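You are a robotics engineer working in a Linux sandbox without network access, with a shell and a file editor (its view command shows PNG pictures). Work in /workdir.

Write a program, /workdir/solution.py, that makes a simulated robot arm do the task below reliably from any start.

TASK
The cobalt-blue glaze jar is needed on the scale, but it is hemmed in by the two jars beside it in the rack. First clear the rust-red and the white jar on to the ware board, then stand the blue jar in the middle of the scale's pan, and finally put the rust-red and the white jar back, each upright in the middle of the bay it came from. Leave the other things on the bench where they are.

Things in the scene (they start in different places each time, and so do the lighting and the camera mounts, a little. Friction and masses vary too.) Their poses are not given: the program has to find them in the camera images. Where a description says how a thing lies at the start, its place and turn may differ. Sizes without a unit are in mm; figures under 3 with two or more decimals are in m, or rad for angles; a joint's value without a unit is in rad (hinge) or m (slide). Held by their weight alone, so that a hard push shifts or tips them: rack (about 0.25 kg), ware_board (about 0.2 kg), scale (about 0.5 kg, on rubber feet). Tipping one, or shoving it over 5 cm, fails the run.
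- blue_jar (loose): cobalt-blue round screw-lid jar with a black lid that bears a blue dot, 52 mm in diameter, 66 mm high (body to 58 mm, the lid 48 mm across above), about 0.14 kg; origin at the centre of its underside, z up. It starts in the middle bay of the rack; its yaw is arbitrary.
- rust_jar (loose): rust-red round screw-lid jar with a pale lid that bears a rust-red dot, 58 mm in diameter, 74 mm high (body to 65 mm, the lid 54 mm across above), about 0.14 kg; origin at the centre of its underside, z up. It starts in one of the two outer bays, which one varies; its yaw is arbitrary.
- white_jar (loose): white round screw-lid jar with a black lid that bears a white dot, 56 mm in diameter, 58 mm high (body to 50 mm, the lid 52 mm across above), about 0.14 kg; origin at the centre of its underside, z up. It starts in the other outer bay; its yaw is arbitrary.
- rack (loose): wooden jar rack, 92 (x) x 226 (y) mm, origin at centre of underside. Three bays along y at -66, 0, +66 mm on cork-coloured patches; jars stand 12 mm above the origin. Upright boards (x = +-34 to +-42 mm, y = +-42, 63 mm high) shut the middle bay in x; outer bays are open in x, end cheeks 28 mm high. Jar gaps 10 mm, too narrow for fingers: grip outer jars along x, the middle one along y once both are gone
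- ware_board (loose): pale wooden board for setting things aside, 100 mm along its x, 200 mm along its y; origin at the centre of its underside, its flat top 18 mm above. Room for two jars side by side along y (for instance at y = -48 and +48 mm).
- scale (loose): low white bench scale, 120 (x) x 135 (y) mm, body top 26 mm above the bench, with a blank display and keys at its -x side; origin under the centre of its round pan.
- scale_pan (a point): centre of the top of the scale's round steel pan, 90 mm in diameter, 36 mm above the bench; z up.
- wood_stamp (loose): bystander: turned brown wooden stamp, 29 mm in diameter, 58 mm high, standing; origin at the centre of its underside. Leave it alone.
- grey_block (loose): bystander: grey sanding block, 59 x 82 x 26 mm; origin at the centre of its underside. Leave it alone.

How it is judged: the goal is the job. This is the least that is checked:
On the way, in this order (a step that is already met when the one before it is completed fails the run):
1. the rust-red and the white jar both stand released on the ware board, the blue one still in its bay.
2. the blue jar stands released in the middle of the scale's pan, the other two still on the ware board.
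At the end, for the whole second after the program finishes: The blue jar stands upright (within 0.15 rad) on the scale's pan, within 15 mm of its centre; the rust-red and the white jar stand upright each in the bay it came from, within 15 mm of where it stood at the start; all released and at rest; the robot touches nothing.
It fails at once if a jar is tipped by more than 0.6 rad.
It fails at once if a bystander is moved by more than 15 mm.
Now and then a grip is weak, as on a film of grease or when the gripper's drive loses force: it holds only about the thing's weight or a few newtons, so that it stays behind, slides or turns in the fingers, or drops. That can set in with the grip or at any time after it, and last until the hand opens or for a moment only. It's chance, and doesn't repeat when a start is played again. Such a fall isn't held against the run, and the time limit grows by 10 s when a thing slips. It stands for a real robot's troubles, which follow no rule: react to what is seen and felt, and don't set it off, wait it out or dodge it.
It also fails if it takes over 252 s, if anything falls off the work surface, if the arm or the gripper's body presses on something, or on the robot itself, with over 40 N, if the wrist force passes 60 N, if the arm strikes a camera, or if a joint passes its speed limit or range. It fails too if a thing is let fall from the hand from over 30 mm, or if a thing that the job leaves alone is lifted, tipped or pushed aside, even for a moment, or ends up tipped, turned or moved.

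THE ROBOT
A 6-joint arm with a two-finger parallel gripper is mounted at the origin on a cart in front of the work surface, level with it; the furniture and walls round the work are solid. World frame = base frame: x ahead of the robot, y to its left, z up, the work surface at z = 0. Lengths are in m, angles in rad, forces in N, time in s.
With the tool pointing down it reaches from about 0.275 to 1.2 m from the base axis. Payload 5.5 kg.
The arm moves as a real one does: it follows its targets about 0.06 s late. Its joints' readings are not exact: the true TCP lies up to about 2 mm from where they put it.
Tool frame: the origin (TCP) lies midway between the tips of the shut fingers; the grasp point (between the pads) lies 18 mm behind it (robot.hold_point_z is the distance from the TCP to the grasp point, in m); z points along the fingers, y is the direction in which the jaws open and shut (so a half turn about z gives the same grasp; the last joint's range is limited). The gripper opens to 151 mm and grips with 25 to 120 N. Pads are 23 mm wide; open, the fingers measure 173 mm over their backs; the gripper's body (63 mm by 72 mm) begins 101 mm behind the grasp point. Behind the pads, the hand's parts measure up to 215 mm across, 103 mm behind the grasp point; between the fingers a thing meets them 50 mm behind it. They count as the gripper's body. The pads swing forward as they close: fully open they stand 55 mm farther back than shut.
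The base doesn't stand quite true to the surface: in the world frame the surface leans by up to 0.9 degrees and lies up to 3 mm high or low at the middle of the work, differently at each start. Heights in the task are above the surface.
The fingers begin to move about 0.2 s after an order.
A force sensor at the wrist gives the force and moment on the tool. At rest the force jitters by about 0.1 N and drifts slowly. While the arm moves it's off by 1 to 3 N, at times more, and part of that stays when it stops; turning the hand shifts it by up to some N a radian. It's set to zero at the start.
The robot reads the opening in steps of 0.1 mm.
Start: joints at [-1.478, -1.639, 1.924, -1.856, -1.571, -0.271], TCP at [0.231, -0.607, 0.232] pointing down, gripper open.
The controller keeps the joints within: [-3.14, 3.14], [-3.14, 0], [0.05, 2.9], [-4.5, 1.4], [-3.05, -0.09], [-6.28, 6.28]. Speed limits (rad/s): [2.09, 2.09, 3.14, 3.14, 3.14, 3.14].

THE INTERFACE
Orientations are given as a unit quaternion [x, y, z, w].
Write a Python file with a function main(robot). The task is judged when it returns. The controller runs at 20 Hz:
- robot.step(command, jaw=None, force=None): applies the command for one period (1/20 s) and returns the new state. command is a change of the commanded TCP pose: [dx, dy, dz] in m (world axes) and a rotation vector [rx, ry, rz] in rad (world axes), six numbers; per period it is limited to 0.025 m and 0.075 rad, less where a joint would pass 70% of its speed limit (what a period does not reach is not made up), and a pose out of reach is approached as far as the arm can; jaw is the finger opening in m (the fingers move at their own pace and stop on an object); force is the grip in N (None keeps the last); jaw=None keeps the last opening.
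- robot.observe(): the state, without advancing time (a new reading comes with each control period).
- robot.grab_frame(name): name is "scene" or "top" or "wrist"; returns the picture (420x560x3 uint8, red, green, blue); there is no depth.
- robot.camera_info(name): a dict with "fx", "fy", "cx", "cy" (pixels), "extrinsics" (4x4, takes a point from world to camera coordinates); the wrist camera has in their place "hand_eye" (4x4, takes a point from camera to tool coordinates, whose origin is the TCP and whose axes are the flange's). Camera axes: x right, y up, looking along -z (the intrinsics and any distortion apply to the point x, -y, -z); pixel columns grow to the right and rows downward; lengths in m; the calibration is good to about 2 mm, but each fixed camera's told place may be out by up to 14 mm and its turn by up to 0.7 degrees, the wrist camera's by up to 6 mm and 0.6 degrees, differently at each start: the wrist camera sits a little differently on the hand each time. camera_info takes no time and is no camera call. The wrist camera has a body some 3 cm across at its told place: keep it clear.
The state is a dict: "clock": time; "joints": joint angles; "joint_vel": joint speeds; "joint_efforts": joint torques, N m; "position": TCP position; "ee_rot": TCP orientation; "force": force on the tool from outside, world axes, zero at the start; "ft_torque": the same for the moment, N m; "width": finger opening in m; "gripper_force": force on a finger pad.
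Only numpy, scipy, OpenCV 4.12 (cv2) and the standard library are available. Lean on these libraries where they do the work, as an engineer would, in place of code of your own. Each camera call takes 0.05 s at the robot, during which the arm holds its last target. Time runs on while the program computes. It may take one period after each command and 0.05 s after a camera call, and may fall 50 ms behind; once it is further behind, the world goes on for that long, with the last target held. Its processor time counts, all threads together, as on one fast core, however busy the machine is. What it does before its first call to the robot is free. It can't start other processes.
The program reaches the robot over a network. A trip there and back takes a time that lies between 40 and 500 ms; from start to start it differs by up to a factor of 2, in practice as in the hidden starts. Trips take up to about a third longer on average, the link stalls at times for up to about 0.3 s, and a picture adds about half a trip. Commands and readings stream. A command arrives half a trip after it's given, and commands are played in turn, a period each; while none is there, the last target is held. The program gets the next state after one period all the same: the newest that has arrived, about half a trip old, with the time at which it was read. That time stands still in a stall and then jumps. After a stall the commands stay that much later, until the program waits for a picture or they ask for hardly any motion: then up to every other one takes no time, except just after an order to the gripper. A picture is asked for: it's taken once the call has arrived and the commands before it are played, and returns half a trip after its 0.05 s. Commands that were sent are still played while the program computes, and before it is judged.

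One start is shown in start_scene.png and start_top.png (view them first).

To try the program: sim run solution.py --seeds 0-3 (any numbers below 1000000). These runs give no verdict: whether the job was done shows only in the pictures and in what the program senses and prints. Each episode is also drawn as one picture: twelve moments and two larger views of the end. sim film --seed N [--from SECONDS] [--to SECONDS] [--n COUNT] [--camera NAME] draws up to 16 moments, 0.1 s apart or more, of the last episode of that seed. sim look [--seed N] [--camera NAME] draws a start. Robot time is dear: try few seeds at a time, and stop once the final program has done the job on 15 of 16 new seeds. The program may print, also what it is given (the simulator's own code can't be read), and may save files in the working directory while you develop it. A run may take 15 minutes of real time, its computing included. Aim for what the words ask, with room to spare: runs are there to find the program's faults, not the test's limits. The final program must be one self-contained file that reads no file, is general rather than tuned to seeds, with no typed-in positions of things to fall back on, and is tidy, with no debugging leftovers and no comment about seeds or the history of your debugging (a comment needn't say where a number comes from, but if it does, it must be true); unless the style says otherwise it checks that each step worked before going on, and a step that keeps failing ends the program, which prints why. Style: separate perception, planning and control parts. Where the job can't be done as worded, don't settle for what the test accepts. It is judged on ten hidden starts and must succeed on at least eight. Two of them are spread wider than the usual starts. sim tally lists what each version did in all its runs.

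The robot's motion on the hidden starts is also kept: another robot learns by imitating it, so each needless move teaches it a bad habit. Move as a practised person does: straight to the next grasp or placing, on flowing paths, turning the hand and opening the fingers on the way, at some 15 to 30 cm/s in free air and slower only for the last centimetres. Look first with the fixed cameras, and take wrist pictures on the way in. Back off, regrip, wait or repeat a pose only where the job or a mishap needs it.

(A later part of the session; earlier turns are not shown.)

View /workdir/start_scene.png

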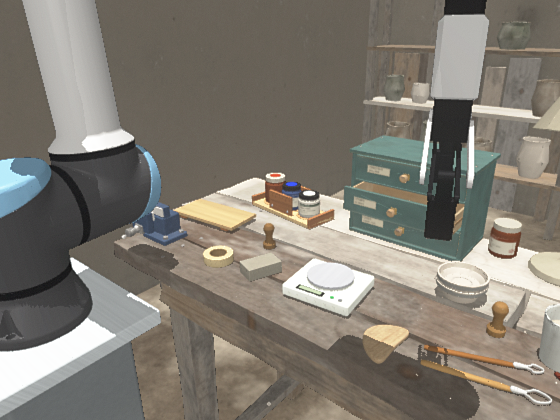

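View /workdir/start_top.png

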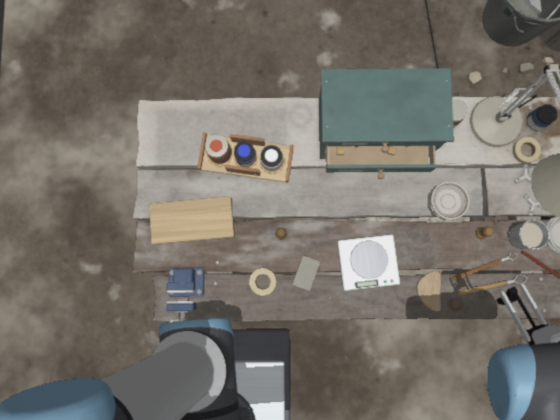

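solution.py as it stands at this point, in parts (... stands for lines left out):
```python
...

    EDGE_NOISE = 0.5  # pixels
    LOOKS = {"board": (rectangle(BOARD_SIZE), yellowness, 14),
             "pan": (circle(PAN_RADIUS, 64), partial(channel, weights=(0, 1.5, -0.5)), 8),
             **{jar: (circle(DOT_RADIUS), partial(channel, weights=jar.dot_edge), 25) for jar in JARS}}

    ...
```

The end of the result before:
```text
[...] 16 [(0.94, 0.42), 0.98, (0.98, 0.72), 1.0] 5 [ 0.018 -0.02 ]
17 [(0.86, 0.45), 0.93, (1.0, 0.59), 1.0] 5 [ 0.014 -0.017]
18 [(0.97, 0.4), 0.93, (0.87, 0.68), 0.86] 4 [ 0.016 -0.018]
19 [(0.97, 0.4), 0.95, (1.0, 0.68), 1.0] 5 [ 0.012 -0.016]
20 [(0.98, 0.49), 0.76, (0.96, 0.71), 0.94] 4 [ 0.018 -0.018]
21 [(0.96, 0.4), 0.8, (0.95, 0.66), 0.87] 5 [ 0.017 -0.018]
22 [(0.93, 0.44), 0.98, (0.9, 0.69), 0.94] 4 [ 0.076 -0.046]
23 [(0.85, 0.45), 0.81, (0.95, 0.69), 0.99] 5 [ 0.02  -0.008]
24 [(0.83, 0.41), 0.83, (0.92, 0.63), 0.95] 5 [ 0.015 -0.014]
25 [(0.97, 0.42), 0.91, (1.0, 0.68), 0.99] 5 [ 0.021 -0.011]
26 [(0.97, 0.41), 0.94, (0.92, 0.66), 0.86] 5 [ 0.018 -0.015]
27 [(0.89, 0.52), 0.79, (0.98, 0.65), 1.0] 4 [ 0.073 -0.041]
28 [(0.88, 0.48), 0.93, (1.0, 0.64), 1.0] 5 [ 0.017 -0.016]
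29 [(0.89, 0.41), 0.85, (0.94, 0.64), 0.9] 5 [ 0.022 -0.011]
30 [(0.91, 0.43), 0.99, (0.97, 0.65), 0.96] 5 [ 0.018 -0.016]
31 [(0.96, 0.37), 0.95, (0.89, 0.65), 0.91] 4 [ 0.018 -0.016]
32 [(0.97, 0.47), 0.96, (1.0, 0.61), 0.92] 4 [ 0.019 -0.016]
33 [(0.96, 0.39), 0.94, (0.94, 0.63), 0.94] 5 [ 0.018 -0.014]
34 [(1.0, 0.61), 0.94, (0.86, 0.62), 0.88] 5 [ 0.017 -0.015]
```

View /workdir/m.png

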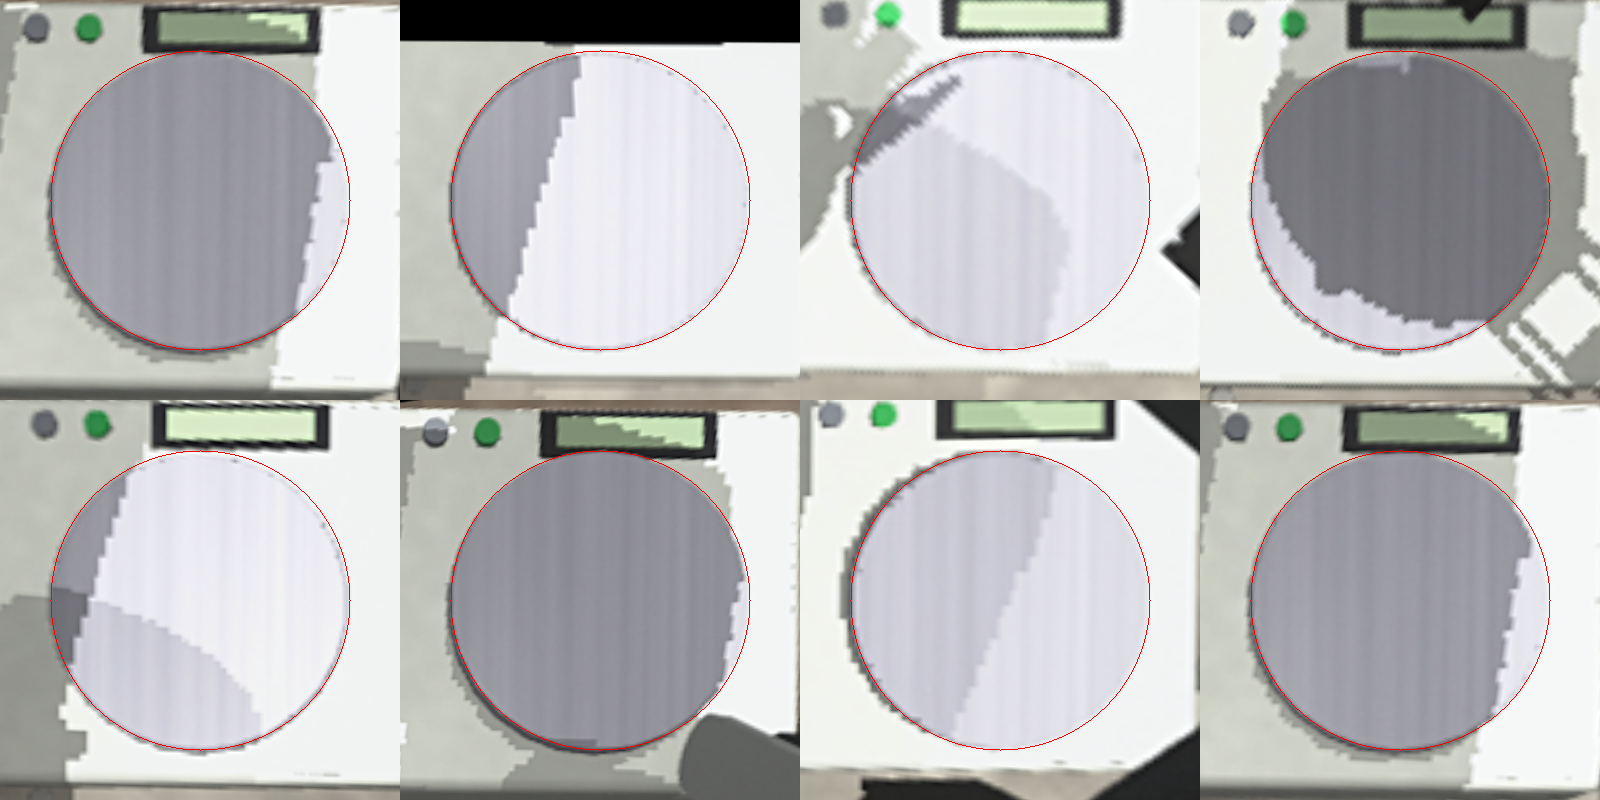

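```bash
cd /workdir; sed -i 's/weights=(0, 1.5, -0.5)/weights=(0, -1.5, 0.5)/' solution.py
cat > dev/tail.py <<'E'

import pickle as _pk, hashlib as _h
_main=main
class _Rec:
    def __init__(s,r): s.r=r; s.log=[]; s.pics=[]; s.id=None
    def __getattr__(s,k): return getattr(s.r,k)
    def step(s,c,jaw=None,force=None):
        st=s.r.step(c,jaw=jaw,force=force); s.log.append((c,jaw,st))
        if len(s.log)%20==0: s.dump()
        return st
    def dump(s):
        with open(f'dev/run_{s.id}.pkl','ab') as f: _pk.dump((s.log,s.pics),f)
        s.log=[];s.pics=[]
    def grab_frame(s,n):
        im=s.r.grab_frame(n)
        if s.id is None:
            s.id=_h.md5(np.array(s.r.camera_info('top')['extrinsics']).tobytes()).hexdigest()[:5]; print('id',s.id)
            _pk.dump({k:s.r.camera_info(k) for k in('top','wrist','scene')},open(f'dev/run_{s.id}.pkl','wb'))
        s.pics.append((n,im,s.r.observe())); s.dump(); return im
def main(robot):
    np.set_printoptions(precision=1,suppress=True,linewidth=200)
    r=_Rec(robot); T=lambda:f"{robot.observe()['clock']:5.1f}"
    o=Scene.observe
    def ob(s,v,k,held=None):
        b={q:s.place(q) for q in k}; x=o(s,v,k,held)
        if _V: print(T(),'seen',*[getattr(q,'name',q)[:4]+str(1000*(s.place(q)-b[q])) for q in x],'mount',s.mount_checks,1000*s.est['mount'],'bench',1000*s.est['bench'])
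        return x
    Scene.observe=ob
    hd=Scene.held_dot
    def h(s,v,j,e):
        x=hd(s,v,j,e)
        if _V or x is None: print(T(),'held',None if x is None else 1000*x,'exp',1000*e[:3])
        return x
    Scene.held_dot=h
    sd=Arm.set_down
    def d(s,p,*a):
        t=T(); x=sd(s,p,*a); print(t,T(),'touch-aim',x and round(1000*(x-p[-1][2]),1),'search',round(1000*a[0],1),'yaw',round(np.degrees(p[-1][3]))); return x
    Arm.set_down=d
    try: _main(r)
    finally: r.dump()
E
cat > dev/go.sh <<'E'
cd /workdir; (cat solution.py dev/tail.py; echo "_V=${2:-0}"; cat ${3:-/dev/null}) > logged.py; sim run logged.py --seeds $1
E
sh dev/go.sh 1-2 1
```

```text
seed 1: ran (51.3 s, 0.17 s of it while the program computed)
  peaks (forces smoothed over 0.04 s; joint_speed as a share of its limit): {'wrist_N': 35.97, 'joint_speed': 0.41}
  printed:
    id 0f811
      5.5 seen blue[ 12.8 -17. ] rust[ 12.4 -16.2] whit[ 11.4 -16.7] pan[ 13.3 -17. ] mount 1 [ 3.7  3.7 -0.1 -5.2  3.4 -0.4] bench [ 2.1 -7.8 11.5]
      7.6 seen blue[-0.2 -0. ] whit[-0.2 -0.1] mount 1 [ 3.6  4.5 -0.  -2.   3.8  0.6] bench [  1.9 -11.   11. ]
      7.6 held [ -0.8   0.4 -43.    1.1] exp [  0.    0.  -44.6]
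     10.8 seen boar[-1.  -5.1] mount 1 [ 3.6  4.4  0.  -2.4  3.7  0.3] bench [  2.  -12.3   8.8]
     10.8 held [ -0.7   0.4 -43.1   6.2] exp [ -0.8   0.4 -43. ]
     10.8  11.9 touch-aim 3.0 search 5.7 yaw 140
     13.1 seen rust[0.4 0.6] mount 2 [ 4.3  4.7 -0.9 -1.7  2.8  2. ] bench [  2.4 -17.5   3.6]
    rust-red jar: stands 0.7 mm from its target
     17.0 seen mount 2 [ 4.3  4.7 -0.9 -1.7  2.8  2. ] bench [  2.4 -17.5   3.6]
     17.0 held [  1.1   0.4 -45.2 -11.9] exp [  0.    0.  -43.8]
     19.9 seen mount 2 [ 4.3  4.7 -0.9 -1.7  2.8  2. ] bench [  2.4 -17.5   3.6]
     19.9 held [  1.    0.4 -45.  -15.3] exp [  1.1   0.4 -45.2]
     19.9  21.1 touch-aim 1.2 search 3.7 yaw 104
     22.2 seen whit[ 1.  -0.9] mount 2 [ 4.3  4.7 -0.9 -1.9  3.   2. ] bench [  2.4 -15.9   1.7]
    white jar: stands 1.4 mm from its target
     26.1 seen mount 2 [ 4.3  4.7 -0.9 -1.9  3.   2. ] bench [  2.4 -15.9   1.7]
     26.1 held [  1.9  -0.3 -45.1  -9.8] exp [  0.   0. -44.]
     28.4 seen pan[ 0.4 -1. ] mount 2 [ 4.4  4.2 -0.6 -3.5  0.9  0.8] bench [  2.1 -14.1   0.5]
     28.4 held [  1.5  -0.6 -43.9 -25.5] exp [  1.9  -0.3 -45.1]
     28.4  29.6 touch-aim 1.0 search 4.7 yaw 14
     30.7 seen blue[-0.2 -0.3] mount 2 [ 4.4  4.3 -0.6 -3.1  1.1  0.9] bench [  2.2 -15.2   1.2]
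    blue jar: stands 0.3 mm from its target
     34.6 seen mount 2 [ 4.4  4.3 -0.6 -3.1  1.1  0.9] bench [  2.2 -15.2   1.2]
     34.6 held [  1.    0.3 -46.8 -13.7] exp [  0.    0.  -44.8]
     37.4 seen pan[-0.7  0.4] mount 2 [ 3.9  4.7 -0.2 -1.2  2.3  1.2] bench [  0.6 -13.9  -0.4]
     37.4 held [  0.5   0.3 -45.8 -18.8] exp [  1.    0.3 -46.8]
     37.4  38.6 touch-aim 1.8 search 3.3 yaw 103
     39.7 seen whit[ 1.4 -1.6] mount 2 [ 3.8  4.7 -0.2 -1.1  2.9  1.2] bench [  0.7 -13.4   0.6]
    white jar: stands 2.1 mm from its target
     43.6 seen mount 2 [ 3.8  4.7 -0.2 -1.1  2.9  1.2] bench [  0.7 -13.4   0.6]
     43.6 held [ -0.1   0.3 -45.1  12.3] exp [  0.    0.  -45.2]
     46.6 seen boar[1.5 1. ] mount 2 [ 3.   4.7  0.4 -1.6  4.6  2.8] bench [ -1.6 -12.9   0.1]
     46.6 held [ -0.4   0.3 -44.8  16.7] exp [ -0.1   0.3 -45.1]
     46.6  47.8 touch-aim 2.2 search 3.2 yaw 103
     48.9 seen rust[ 1.5 -0.7] mount 2 [ 2.9  4.7  0.4 -2.   4.8  2.7] bench [ -1.5 -11.6   0.7]
    rust-red jar: stands 1.7 mm from its target
    Done.
seed 2: ran (6.38 s, 0.11 s of it while the program computed)
  peaks (forces smoothed over 0.04 s; joint_speed as a share of its limit): {'wrist_N': 32.75, 'joint_speed': 0.28}
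  printed:
    id a8a1c
    Stopped: the hand met something on its way.
seed 1 drawn, picture: /workdir/pics/film_6_1.png
seed 2 drawn, picture: /workdir/pics/film_6_2.png
2 run
```

View /workdir/pics/film_6_1.png

```bash
cd /workdir; cat > dev/ld.py <<'E'
import sys,pickle,glob; sys.path.insert(0,'/workdir')
from solution import *
np.set_printoptions(precision=4,suppress=True,linewidth=170)
def load(i):
    f=open(f'/workdir/dev/run_{i}.pkl','rb'); info=pickle.load(f); L=[];P=[]
    while 1:
        try: l,p=pickle.load(f)
        except Exception: break
        L+=l;P+=p
    return info,L,P
def view(p):
    s=p[2];T=np.eye(4);T[:3,:3]=Rotation.from_quat(s['ee_rot']).as_matrix();T[:3,3]=s['position']
    return View(np.float32(p[1]),T,s['width'])
def show(L,a,b):
    for c,j,s in L:
        if a<=s['clock']<=b: print(f"{s['clock']:.2f}",np.round(np.array(c)[[0,1,2,5]]*1000,1),s['position'],round(s['width'],4),np.round(s['force'],1),round(s['gripper_force'],1))
def mont(I,n=4):
    I=[np.uint8(i[...,::-1]) for i in I]
    while len(I)%n: I.append(I[0]*0)
    cv2.imwrite('/workdir/m.png',np.vstack([np.hstack(I[k:k+n]) for k in range(0,len(I),n)]))
E
python3 -c "
exec(open('dev/ld.py').read())
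i,L,P=load('a8a1c'); show(L,0,9)
i,L,P=load('0f811'); show(L,5,13); mont([p[1] for p in P])"
```

View /workdir/m.png

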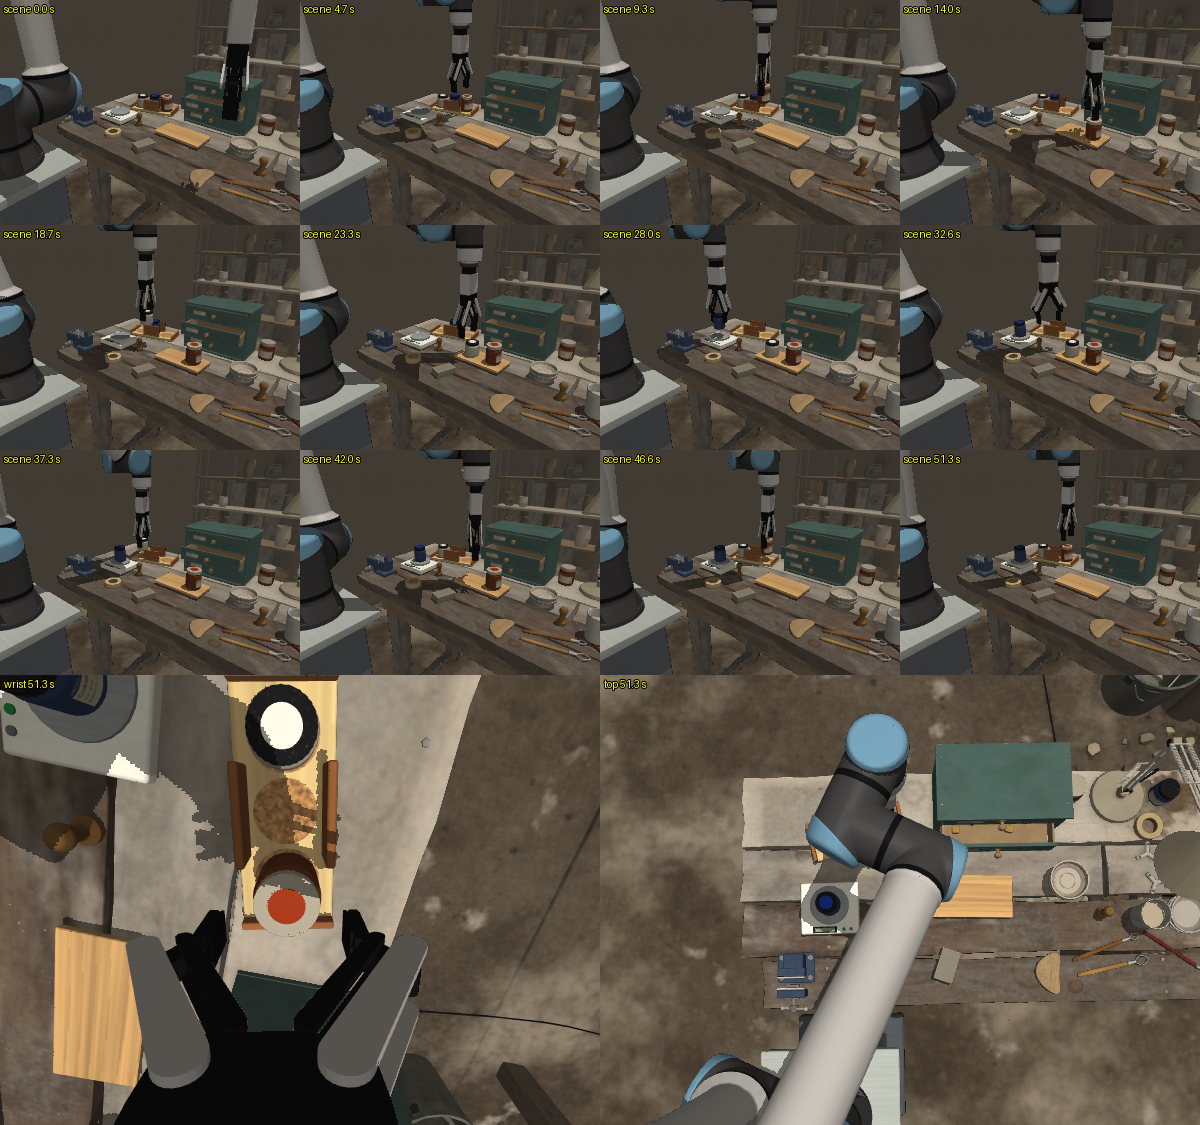

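```text
0.64 [-0.2  0.8 -0.2  4.3] [ 0.2313 -0.6075  0.232 ] 0.1508 [ 0.1 -0.1  0.1] 0.0
0.71 [-0.3  1.3 -0.3  7.1] [ 0.2313 -0.6075  0.232 ] 0.1508 [ 0.1  0.1 -0.1] 0.0
0.74 [-0.6  2.6 -0.7 13.8] [ 0.2313 -0.6075  0.232 ] 0.1508 [0.1 0.4 0.1] 0.0
0.79 [-0.7  3.7 -0.9 19.6] [ 0.2313 -0.6075  0.232 ] 0.1508 [-0.  -0.1  0.2] 0.0
0.84 [-0.8  4.8 -1.2 25.3] [ 0.2313 -0.6075  0.232 ] 0.1508 [0.1 0.2 0.1] 0.0
0.89 [-0.9  5.8 -1.5 30.9] [ 0.2313 -0.6075  0.232 ] 0.1508 [-0.   0.   0.2] 0.0
0.94 [-0.8  6.9 -1.7 36.6] [ 0.2313 -0.6075  0.232 ] 0.1508 [-0.   0.1  0.1] 0.0
0.99 [-0.6  8.  -2.  42.3] [ 0.2313 -0.6075  0.232 ] 0.1508 [ 0.1  0.1 -0.2] 0.0
1.05 [-0.3  8.6 -2.2 45.5] [ 0.2313 -0.6075  0.232 ] 0.1508 [ 0.2 -0.  -0.1] 0.0
1.10 [ 0.1  8.6 -2.2 45.6] [ 0.2312 -0.6073  0.232 ] 0.1508 [ 0.2 -0.5  0.3] 0.0
1.14 [ 0.5  8.6 -2.2 45.6] [ 0.2311 -0.6067  0.2318] 0.1508 [-0.1 -0.8  0.7] 0.0
1.19 [ 0.9  8.6 -2.2 45.5] [ 0.2308 -0.6053  0.2315] 0.1508 [-0.3 -1.7  0.7] 0.0
1.20 [ 1.3  8.6 -2.2 45.4] [ 0.2307 -0.605   0.2314] 0.1508 [-0.4 -0.9  0.1] 0.0
1.24 [ 1.7  8.6 -2.2 45.3] [ 0.2302 -0.6029  0.2308] 0.1508 [ 0.2 -0.6  0.5] 0.0
1.36 [ 2.   8.5 -2.1 45.1] [ 0.2286 -0.5938  0.2285] 0.1387 [-0.5 -2.1 -1. ] 0.0
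1.40 [ 2.4  8.5 -2.1 44.9] [ 0.228  -0.5897  0.2275] 0.1332 [ 0.6 -2.3 -0.5] 0.0
1.45 [ 2.8  8.4 -2.1 44.7] [ 0.2272 -0.5832  0.2259] 0.1256 [-0.1 -1.1 -0.6] 0.0
1.50 [ 3.1  8.4 -2.1 44.4] [ 0.2266 -0.5761  0.2241] 0.1173 [ 0.6  4.4 -1.6] 0.0
1.55 [ 3.5  8.3 -2.1 44.1] [ 0.2264 -0.5705  0.2227] 0.1081 [ 0.3 -2.   0.2] 0.0
1.61 [ 3.8  8.3 -2.1 43.8] [ 0.2262 -0.5613  0.2204] 0.0966 [ 0.2 -0.6  0.3] 0.0
1.66 [ 4.2  8.2 -2.1 43.5] [ 0.2265 -0.5527  0.2182] 0.0862 [-0.8 -0.5 -0.7] 0.0
1.67 [ 4.5  8.2 -2.1 43.2] [ 0.2266 -0.5512  0.2179] 0.0847 [-1.2  0.  -0.9] 0.0
1.72 [ 4.8  8.1 -2.  42.8] [ 0.2273 -0.5426  0.2157] 0.0802 [-0.2 -0.5 -1. ] 0.0
1.79 [ 5.1  8.  -2.  42.4] [ 0.2292 -0.5297  0.2124] 0.08 [-0.5 -0.2 -0.4] 0.0
1.84 [ 5.4  7.9 -2.  42.1] [ 0.2309 -0.5211  0.2103] 0.08 [ 0.7 -0.  -0.3] 0.0
1.88 [ 5.6  7.9 -2.  41.6] [ 0.2326 -0.514   0.2085] 0.08 [-0.1 -0.2  0.8] 0.0
1.93 [ 5.9  7.8 -2.  41.3] [ 0.235  -0.5055  0.2064] 0.08 [-1.5 -0.2 -0.1] 0.0
1.99 [ 6.2  7.7 -1.9 40.8] [ 0.2382 -0.4957  0.2039] 0.08 [-1.2  0.5 -0.6] 0.0
2.03 [ 6.4  7.6 -1.9 40.4] [ 0.2409 -0.4887  0.2022] 0.08 [-0.4  0.3 -0.1] 0.0
2.06 [ 6.6  7.6 -1.9 40. ] [ 0.2426 -0.4845  0.2011] 0.08 [ 0.2 -0.9 -0.8] 0.0
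2.11 [ 6.9  7.5 -1.9 39.6] [ 0.2462 -0.4762  0.199 ] 0.08 [ 0.1 -0.7 -1. ] 0.0
2.20 [ 7.1  7.4 -1.9 39.2] [ 0.2537 -0.4611  0.1952] 0.08 [-0.4  0.8 -0.6] 0.0
2.23 [ 7.3  7.3 -1.8 38.8] [ 0.2567 -0.4556  0.1939] 0.08 [-0.6  0.7 -0.4] 0.0
2.28 [ 7.5  7.3 -1.8 38.4] [ 0.2615 -0.4476  0.1918] 0.08 [ 0.9 -0.4 -0.1] 0.0
2.35 [ 7.7  7.2 -1.8 37.9] [ 0.2683 -0.4369  0.1891] 0.08 [-0.   0.7  0.1] 0.0
2.40 [ 7.9  7.1 -1.8 37.5] [ 0.2737 -0.4289  0.1871] 0.08 [-1.   0.4  0.4] 0.0
2.45 [ 8.   7.  -1.8 37.1] [ 0.2794 -0.4211  0.1852] 0.08 [-0.5 -0.  -0.2] 0.0
2.51 [ 8.2  6.9 -1.7 36.7] [ 0.2864 -0.4121  0.183 ] 0.08 [-0.  -0.   0.5] 0.0
2.56 [ 8.4  6.9 -1.7 36.4] [ 0.2927 -0.4044  0.181 ] 0.08 [-0.2 -0.1  0.8] 0.0
2.60 [ 8.5  6.8 -1.7 35.9] [ 0.2981 -0.398   0.1794] 0.08 [ 0.1 -0.   0.4] 0.0
2.65 [ 8.7  6.7 -1.7 35.5] [ 0.3048 -0.3905  0.1775] 0.08 [-0.2  0.4 -0.5] 0.0
2.70 [ 8.8  6.6 -1.7 35.2] [ 0.3117 -0.383   0.1756] 0.08 [-0.6 -0.3  0. ] 0.0
2.75 [ 9.   6.6 -1.7 34.8] [ 0.3189 -0.3756  0.1737] 0.08 [-0.2  1.  -0.9] 0.0
2.80 [ 9.1  6.5 -1.6 34.4] [ 0.3262 -0.3683  0.1719] 0.08 [-0.9  0.  -1.2] 0.0
2.85 [ 9.2  6.4 -1.6 34.1] [ 0.3337 -0.3611  0.1701] 0.08 [-0.9  0.6 -0.1] 0.0
2.90 [ 9.3  6.4 -1.6 33.7] [ 0.3415 -0.3539  0.1683] 0.08 [-1.1  0.9 -0.5] 0.0
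2.95 [ 9.4  6.3 -1.6 33.4] [ 0.3494 -0.3469  0.1665] 0.08 [-0.4 -0.5  0.3] 0.0
3.01 [ 9.6  6.2 -1.6 33. ] [ 0.3589 -0.3387  0.1644] 0.08 [-0.7 -0.2  0. ] 0.0
3.05 [ 9.7  6.2 -1.6 32.7] [ 0.3658 -0.333   0.163 ] 0.08 [-0.1 -0.9  0.4] 0.0
3.08 [ 9.8  6.1 -1.5 32.4] [ 0.3699 -0.3295  0.1621] 0.08 [-0.4  0.1 -0.2] 0.0
3.12 [ 9.9  6.1 -1.5 32.1] [ 0.3784 -0.3227  0.1604] 0.08 [-0.3  0.1 -0.2] 0.0
3.21 [10.   6.  -1.5 31.7] [ 0.3929 -0.3115  0.1576] 0.08 [-0.5 -0.7 -0.1] 0.0
3.23 [10.   5.9 -1.5 31.4] [ 0.3973 -0.3082  0.1568] 0.08 [-0.  -1.5 -0.2] 0.0
3.27 [10.1  5.9 -1.5 31.1] [ 0.4033 -0.3038  0.1557] 0.08 [-0.7 -0.1 -0.2] 0.0
3.32 [10.2  5.8 -1.5 30.8] [ 0.4123 -0.2973  0.154 ] 0.08 [ 0.2 -0.5  0.2] 0.0
3.38 [10.3  5.8 -1.5 30.6] [ 0.423  -0.2897  0.1522] 0.08 [-0.8 -0.2  1. ] 0.0
3.43 [10.4  5.7 -1.4 30.3] [ 0.4339 -0.2823  0.1503] 0.08 [-0.6  0.9  0.2] 0.0
3.48 [10.4  5.7 -1.4 30. ] [ 0.4433 -0.276   0.1487] 0.08 [-0.6  0.6  0.1] 0.0
3.55 [10.5  5.6 -1.4 29.7] [ 0.4561 -0.2677  0.1466] 0.08 [0.3 0.4 0.2] 0.0
3.60 [10.6  5.6 -1.4 29.5] [ 0.4657 -0.2615  0.1451] 0.08 [-0.6  0.   0.4] 0.0
3.65 [10.6  5.5 -1.4 29.2] [ 0.4755 -0.2554  0.1435] 0.08 [-0.2 -0.8 -0.2] 0.0
3.70 [10.7  5.5 -1.4 28.9] [ 0.4854 -0.2493  0.142 ] 0.08 [-0.3 -0.7  0.4] 0.0
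3.73 [10.8  5.4 -1.4 28.7] [ 0.4921 -0.2454  0.141 ] 0.08 [-0.7 -0.5  0. ] 0.0
3.78 [10.8  5.4 -1.4 28.4] [ 0.5021 -0.2394  0.1395] 0.08 [-1.3  1.1  0.5] 0.0
3.84 [10.9  5.3 -1.3 28.2] [ 0.5139 -0.2325  0.1378] 0.08 [-0.9  0.3  1.1] 0.0
3.90 [10.9  5.3 -1.3 27.9] [ 0.5258 -0.2258  0.1361] 0.08 [-0.7  0.5  0.6] 0.0
3.95 [10.2  4.9 -1.2 25.7] [ 0.5361 -0.22    0.1346] 0.08 [0.4 0.4 0.6] 0.0
4.00 [ 8.9  4.2 -1.1 22.1] [ 0.5465 -0.2143  0.1332] 0.08 [ 0.3  1.1 -0. ] 0.0
4.05 [ 7.5  3.5 -0.9 18.6] [ 0.557  -0.2086  0.1318] 0.08 [ 1.1 -0.7 -0.7] 0.0
4.10 [ 6.2  2.9 -0.7 15.2] [ 0.5675 -0.203   0.1304] 0.08 [-0.2 -0.5 -0.2] 0.0
4.15 [ 4.8  2.2 -0.6 11.7] [ 0.5781 -0.1975  0.129 ] 0.08 [-1.4  0.3  0.2] 0.0
4.19 [ 3.4  1.6 -0.4  8.3] [ 0.5869 -0.193   0.1278] 0.0798 [-79.8  -9.4  31.3] 0.0
4.24 [-11.8  -5.7   1.4   0. ] [ 0.5961 -0.1866  0.1253] 0.08 [ 0.4  0.2 -0.8] 0.0
4.31 [-11.8  -5.7   1.4   0. ] [ 0.6119 -0.1801  0.1245] 0.08 [ 0.2 -0.1  0.4] 0.0
4.35 [-11.8  -5.7   1.4   0. ] [ 0.6211 -0.1757  0.1235] 0.08 [-0.9  0.2 -0.4] 0.0
4.38 [-11.8  -5.7   1.4   0. ] [ 0.6266 -0.1731  0.1228] 0.08 [-1.5  0.2  0. ] 0.0
4.42 [-11.8  -5.7   1.4   0. ] [ 0.6375 -0.1678  0.1215] 0.08 [-1.   0.4 -0.3] 0.0
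4.44 [-11.8  -5.7   1.4   0. ] [ 0.641  -0.1661  0.1211] 0.08 [ 0.1  0.3 -0.2] 0.0
4.48 [-11.8  -5.7   1.4   0. ] [ 0.6494 -0.1621  0.1201] 0.08 [-0.5  1.1  0.6] 0.0
4.61 [-11.8  -5.7   1.4   0. ] [ 0.6694 -0.1527  0.1176] 0.08 [ 0.9 -0.3  0.5] 0.0
5.56 [ 0.7 -0.9 -0.6  0.5] [ 0.662 -0.116  0.116] 0.08 [-0.5  1.2  0.2] 0.0
5.61 [ 1.2 -1.5 -1.   0.8] [ 0.662 -0.116  0.116] 0.08 [-0.7  1.2  0.3] 0.0
5.66 [ 2.3 -3.  -1.9  1.5] [ 0.662 -0.116  0.116] 0.08 [-0.9  1.3  0.4] 0.0
5.71 [ 2.9 -3.8 -2.6  2. ] [ 0.662 -0.116  0.116] 0.08 [-0.7  1.3  0.1] 0.0
5.77 [ 2.1 -2.7 -4.6  1.4] [ 0.662 -0.116  0.116] 0.08 [-1.   1.4  0.1] 0.0
5.82 [ 1.5 -1.9 -7.   1. ] [ 0.662 -0.116  0.116] 0.08 [-0.6  1.3  0.1] 0.0
5.86 [ 1.  -1.3 -9.   0.7] [ 0.662 -0.116  0.116] 0.08 [-0.6  1.3 -0. ] 0.0
5.91 [ 0.5 -0.7 -9.6  0.3] [ 0.662 -0.116  0.116] 0.08 [-0.7  1.3  0.1] 0.0
5.97 [ 0.2 -0.2 -8.   0.1] [ 0.662 -0.116  0.116] 0.08 [-0.8  1.4  0.2] 0.0
6.02 [ 0.  -0.  -6.6  0. ] [ 0.6621 -0.1161  0.116 ] 0.08 [-1.1  2.1  0.3] 0.0
6.07 [ 0.   0.  -5.4  0. ] [ 0.6626 -0.1168  0.1156] 0.08 [-0.9  1.8  0.8] 0.0
6.12 [ 0.   0.  -4.4  0. ] [ 0.6638 -0.1183  0.1146] 0.08 [-1.6  2.8  0.6] 0.0
6.17 [ 0.   0.  -3.6  0. ] [ 0.6658 -0.1208  0.1131] 0.08 [-1.7  2.2  0.9] 0.0
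6.22 [ 0.  0. -3.  0.] [ 0.6684 -0.1242  0.1106] 0.08 [-0.3  1.4  1.7] 0.0
6.28 [ 0.   0.  -2.4  0. ] [ 0.6709 -0.1274  0.1066] 0.08 [-0.2  0.5  2.5] 0.0
6.31 [ 0.  0. -2.  0.] [ 0.6722 -0.129   0.1028] 0.08 [ 1.4 -0.   0.1] 0.0
6.36 [ 0.   0.  -1.5  0. ] [ 0.6728 -0.1301  0.0975] 0.08 [-1.   2.   2.7] 0.0
6.42 [ 0.   0.  -0.8  0. ] [ 0.6742 -0.1316  0.0873] 0.08 [0.7 1.6 1.5] 0.0
6.47 [ 0.   0.  -0.8  0. ] [ 0.6744 -0.132   0.0781] 0.08 [ 0.2  0.7 -1.2] 0.0
6.48 [0. 0. 0. 0.] [ 0.6744 -0.1321  0.0767] 0.08 [-0.2  0.7 -1.4] 0.0
6.53 [0. 0. 0. 0.] [ 0.6742 -0.1321  0.069 ] 0.08 [-0.5  1.4 -0.9] 0.0
6.62 [0. 0. 0. 0.] [ 0.6741 -0.1321  0.0592] 0.08 [-0.8  1.4 -0.9] 0.0
6.67 [0. 0. 0. 0.] [ 0.6741 -0.1321  0.0548] 0.08 [-1.   0.8  0.2] 0.0
6.71 [0. 0. 0. 0.] [ 0.6741 -0.1321  0.0518] 0.08 [-1.4  0.4  0.3] 0.0
6.76 [0. 0. 0. 0.] [ 0.6742 -0.1321  0.0488] 0.08 [-0.6  1.1 -0. ] 0.0
6.81 [0. 0. 0. 0.] [ 0.6742 -0.1321  0.0463] 0.08 [-0.5  1.5 -0.8] 0.0
6.86 [0. 0. 0. 0.] [ 0.6742 -0.1321  0.0444] 0.08 [-0.4  1.8 -0.4] 0.0
7.67 [0.  0.  1.3 0. ] [ 0.6747 -0.1323  0.0416] 0.056 [-0.   1.2  3.1] 26.7
7.71 [0.  0.  2.2 0. ] [ 0.6747 -0.1323  0.0415] 0.056 [0.1 1.3 3.2] 26.7
7.76 [0.  0.  4.2 0. ] [ 0.6747 -0.1323  0.0416] 0.056 [-0.   1.   2.9] 26.7
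7.85 [0.  0.  5.9 0. ] [ 0.6747 -0.1323  0.0416] 0.056 [-0.1  1.2  3.2] 26.7
7.90 [0.  0.  7.7 0. ] [ 0.6747 -0.1323  0.0415] 0.056 [-0.1  1.2  3.1] 26.7
7.95 [0.  0.  9.4 0. ] [ 0.6747 -0.1323  0.0416] 0.056 [-0.   1.1  3. ] 26.7
8.00 [ 0.   0.  10.8  0. ] [ 0.6747 -0.1323  0.0416] 0.056 [-0.   1.3  3.3] 26.7
8.05 [0.  0.  9.8 0. ] [ 0.6747 -0.1323  0.0416] 0.056 [-0.   1.4  3.1] 26.7
8.08 [-0.4 -0.2  8.1  0.4] [ 0.6747 -0.1323  0.0416] 0.056 [0.1 1.  3.2] 26.7
8.08 [-2.4 -1.1  6.6  2.8] [ 0.6747 -0.1323  0.0416] 0.056 [0.1 1.  3.2] 26.7
8.13 [-4.7 -2.2  6.1  5.6] [ 0.6747 -0.1323  0.0416] 0.056 [0.3 1.2 2.5] 26.7
8.24 [-7.1 -3.3  5.4  8.5] [ 0.6741 -0.132   0.0436] 0.056 [-0.8  1.3 -3.1] 26.6
8.28 [-9.1 -4.4  4.7 11.2] [ 0.6739 -0.132   0.0456] 0.056 [-1.3  1.1 -2.8] 26.6
8.32 [-10.9  -5.4   3.9  13.8] [ 0.6738 -0.1319  0.05  ] 0.056 [-1.   1.5 -2.8] 26.6
8.40 [-11.6  -5.9   3.   15.2] [ 0.6738 -0.1319  0.0602] 0.056 [-0.1  1.1 -2.9] 26.6
8.45 [-11.6  -6.2   2.2  15.8] [ 0.6738 -0.1319  0.0691] 0.056 [ 0.   1.3 -3.4] 26.6
8.48 [-11.5  -6.4   1.7  16.3] [ 0.6739 -0.132   0.0758] 0.056 [-1.8  1.9 -1.3] 26.6
8.53 [-11.4  -6.6   1.2  16.9] [ 0.6745 -0.1322  0.0845] 0.056 [-0.8  1.  -2.7] 26.6
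8.58 [-11.2  -6.8   0.8  17.5] [ 0.6741 -0.1321  0.0929] 0.056 [-0.5  1.9 -1.6] 26.6
8.63 [-11.1  -7.1   0.5  18.1] [ 0.6745 -0.1325  0.0998] 0.056 [1.4 1.6 2.9] 26.6
8.70 [-10.8  -7.3   0.2  18.8] [ 0.672  -0.1333  0.1058] 0.056 [ 1.1  2.3 -3.2] 26.6
8.74 [-10.6  -7.6   0.   19.5] [ 0.6686 -0.1347  0.1106] 0.056 [ 1.9  2.1 -2. ] 26.6
8.77 [-10.3  -7.9   0.   20.3] [ 0.6659 -0.136   0.1135] 0.056 [ 1.6  1.7 -1.1] 26.6
8.82 [-9.9 -8.3  0.  21.1] [ 0.6588 -0.1395  0.119 ] 0.056 [ 1.   1.  -0.9] 26.6
8.89 [-9.5 -8.6  0.  22.1] [ 0.6444 -0.1466  0.1257] 0.056 [ 0.   1.1 -1.5] 26.6
8.93 [-8.9 -9.   0.  23.1] [ 0.6351 -0.1513  0.1286] 0.056 [-1.1  1.7 -2. ] 26.6
8.98 [-8.3 -9.5  0.  24.2] [ 0.6235 -0.1573  0.1313] 0.056 [-0.7  1.  -1.1] 26.6
9.03 [-7.6 -9.9  0.  25.3] [ 0.6119 -0.1636  0.1333] 0.056 [-0.6  0.8 -1.7] 26.6
9.08 [ -6.7 -10.4   0.   26.5] [ 0.6004 -0.1701  0.1347] 0.056 [-0.5  0.8 -1.3] 26.6
9.13 [ -5.6 -10.8   0.   27.7] [ 0.589  -0.1768  0.1357] 0.056 [-1.1  1.6 -0.8] 26.6
9.18 [ -4.3 -11.2   0.   28.8] [ 0.5778 -0.1837  0.1364] 0.056 [-0.5  1.6 -0.9] 26.6
9.24 [ -2.9 -11.6   0.   29.6] [ 0.5651 -0.1921  0.1367] 0.056 [-0.4  1.7 -0.9] 26.6
9.29 [ -1.3 -11.8   0.   30.2] [ 0.5544 -0.1996  0.1367] 0.056 [-0.5  2.5 -1.4] 26.6
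9.35 [  0.4 -11.8  -0.2  30.3] [ 0.5423 -0.2087  0.1367] 0.056 [-1.4  0.8 -1.4] 26.6
9.40 [  2.  -11.7  -1.1  29.9] [ 0.5323 -0.2169  0.1367] 0.056 [-1.4  1.9 -2.3] 26.6
9.44 [  3.5 -11.3  -2.2  28.9] [ 0.5243 -0.224   0.1367] 0.056 [-1.6  1.8 -0.7] 26.6
9.49 [  4.5 -10.3  -3.7  26.4] [ 0.5152 -0.2329  0.1367] 0.056 [-1.7  2.2 -2.4] 26.6
9.54 [ 4.5 -8.3 -5.  21.1] [ 0.5067 -0.2422  0.1367] 0.056 [-1.4  2.  -1.3] 26.6
9.59 [ 3.9 -6.1 -6.2 15.5] [ 0.4988 -0.2519  0.1367] 0.056 [-1.8  2.  -0.9] 26.6
9.64 [ 2.8 -4.  -7.2 10.4] [ 0.4918 -0.262   0.1367] 0.056 [-2.1  1.  -1.9] 26.6
9.70 [ 1.6 -2.1 -8.2  5.5] [ 0.4848 -0.2745  0.1367] 0.056 [-1.5  1.4 -0.8] 26.6
9.75 [ 0.3 -0.4 -7.6  1.1] [ 0.4802 -0.2856  0.1366] 0.056 [-2.1  1.6 -0.6] 26.6
9.78 [ 0.   0.  -5.9  0. ] [ 0.4784 -0.2913  0.1366] 0.056 [-1.9  0.9 -0.8] 26.6
9.82 [ 0.   0.  -4.2  0. ] [ 0.4763 -0.301   0.1366] 0.056 [-0.7  1.1 -0.6] 26.6
9.88 [ 0.   0.  -2.2  0. ] [ 0.4751 -0.3147  0.1366] 0.056 [-1.4  1.  -0.6] 26.6
9.93 [ 0.   0.  -1.3  0. ] [ 0.4759 -0.3266  0.1362] 0.056 [-2.   1.1 -1.3] 26.6
10.00 [0. 0. 0. 0.] [ 0.4801 -0.3439  0.1339] 0.056 [-1.2  0.7 -0.3] 26.6
10.05 [0. 0. 0. 0.] [ 0.4843 -0.3545  0.1306] 0.056 [ 0.2 -0.3  0.8] 26.6
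10.86 [-0.1 -0.5 -1.   0. ] [ 0.4984 -0.3777  0.0816] 0.056 [-0.6  1.  -1.3] 26.6
10.90 [-0.2 -0.8 -1.9 -0. ] [ 0.4984 -0.3777  0.0816] 0.056 [-0.6  0.9 -1.3] 26.6
10.95 [-0.3 -1.2 -3.8  0. ] [ 0.4984 -0.3777  0.0816] 0.056 [-0.7  1.1 -1.3] 26.6
11.00 [-0.3 -1.1 -5.3  0. ] [ 0.4984 -0.3777  0.0816] 0.056 [-0.7  0.7 -1.4] 26.6
11.00 [-0.2 -0.7 -5.  -0. ] [ 0.4984 -0.3777  0.0816] 0.056 [-0.7  0.7 -1.4] 26.6
11.04 [-0.1 -0.4 -4.2  0. ] [ 0.4984 -0.3777  0.0816] 0.056 [-0.8  0.8 -1.5] 26.6
11.09 [-0.1 -0.2 -3.4  0. ] [ 0.4984 -0.3777  0.0816] 0.056 [-0.7  0.8 -1.4] 26.6
11.20 [-0.  -0.1 -2.8  0. ] [ 0.4984 -0.3777  0.0816] 0.056 [-0.5  0.9 -1.4] 26.6
11.25 [-0.  -0.1 -2.4  0. ] [ 0.4984 -0.3777  0.0816] 0.056 [-0.7  1.  -1.3] 26.6
11.31 [-0.  -0.  -1.9  0. ] [ 0.4984 -0.3779  0.0814] 0.056 [-0.7  1.4 -0.7] 26.6
11.36 [-0.  -0.  -1.5  0. ] [ 0.4983 -0.3784  0.0804] 0.056 [-0.3  1.3 -0.5] 26.6
11.41 [-0.  -0.  -0.8  0. ] [ 0.4982 -0.3793  0.0783] 0.056 [-0.3  1.1 -0.7] 26.6
11.46 [-0.  -0.  -0.8  0. ] [ 0.498  -0.3805  0.0746] 0.056 [-0.5  0.7 -0.1] 26.6
11.50 [0. 0. 0. 0.] [ 0.4978 -0.3814  0.0704] 0.056 [-1.   0.4 -1.4] 26.6
11.55 [0. 0. 0. 0.] [ 0.4974 -0.382   0.0653] 0.056 [-1.   0.5 -1.5] 26.6
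11.61 [0. 0. 0. 0.] [ 0.4971 -0.3822  0.0605] 0.056 [-1.6  1.  -1.9] 26.6
11.66 [0. 0. 0. 0.] [ 0.4971 -0.3825  0.0572] 0.056 [-1.   0.2 -1.6] 26.6
11.70 [0. 0. 0. 0.] [ 0.4971 -0.3826  0.0548] 0.056 [-1.2  0.6 -2.2] 26.6
11.75 [0. 0. 0. 0.] [ 0.497  -0.3826  0.0525] 0.056 [-0.7  0.8 -3.1] 26.6
11.78 [0. 0. 0. 0.] [ 0.4969 -0.3825  0.0517] 0.056 [-1.1  1.2 -2. ] 26.6
11.83 [0. 0. 0. 0.] [ 0.4971 -0.3828  0.0506] 0.056 [-0.8  0.5 -0.6] 26.6
11.85 [0. 0. 0. 0.] [ 0.4971 -0.3828  0.0501] 0.056 [-0.5  0.5  4.1] 27.2
11.90 [-0.1  0.1  3.   0. ] [ 0.4978 -0.3837  0.0497] 0.056 [-3.   4.5 28.1] 28.8
11.97 [0. 0. 0. 0.] [ 0.4985 -0.3846  0.0495] 0.0561 [-3.9  5.3 37.8] 29.6
12.03 [0. 0. 0. 0.] [ 0.4987 -0.3849  0.0495] 0.0561 [-3.4  5.2 35.8] 29.5
12.09 [0. 0. 0. 0.] [ 0.4987 -0.3849  0.0496] 0.0561 [-3.3  5.  34.3] 29.3
12.12 [0. 0. 0. 0.] [ 0.4987 -0.3849  0.0496] 0.0561 [-3.1  4.7 33.6] 29.3
12.16 [0. 0. 0. 0.] [ 0.4987 -0.3849  0.0496] 0.0561 [-3.1  4.9 33.6] 29.3
12.21 [0. 0. 0. 0.] [ 0.4987 -0.3849  0.0496] 0.0561 [-3.4  5.  33.4] 29.3
12.26 [0. 0. 0. 0.] [ 0.4987 -0.3849  0.0496] 0.0561 [-3.2  4.9 33.5] 29.3
```

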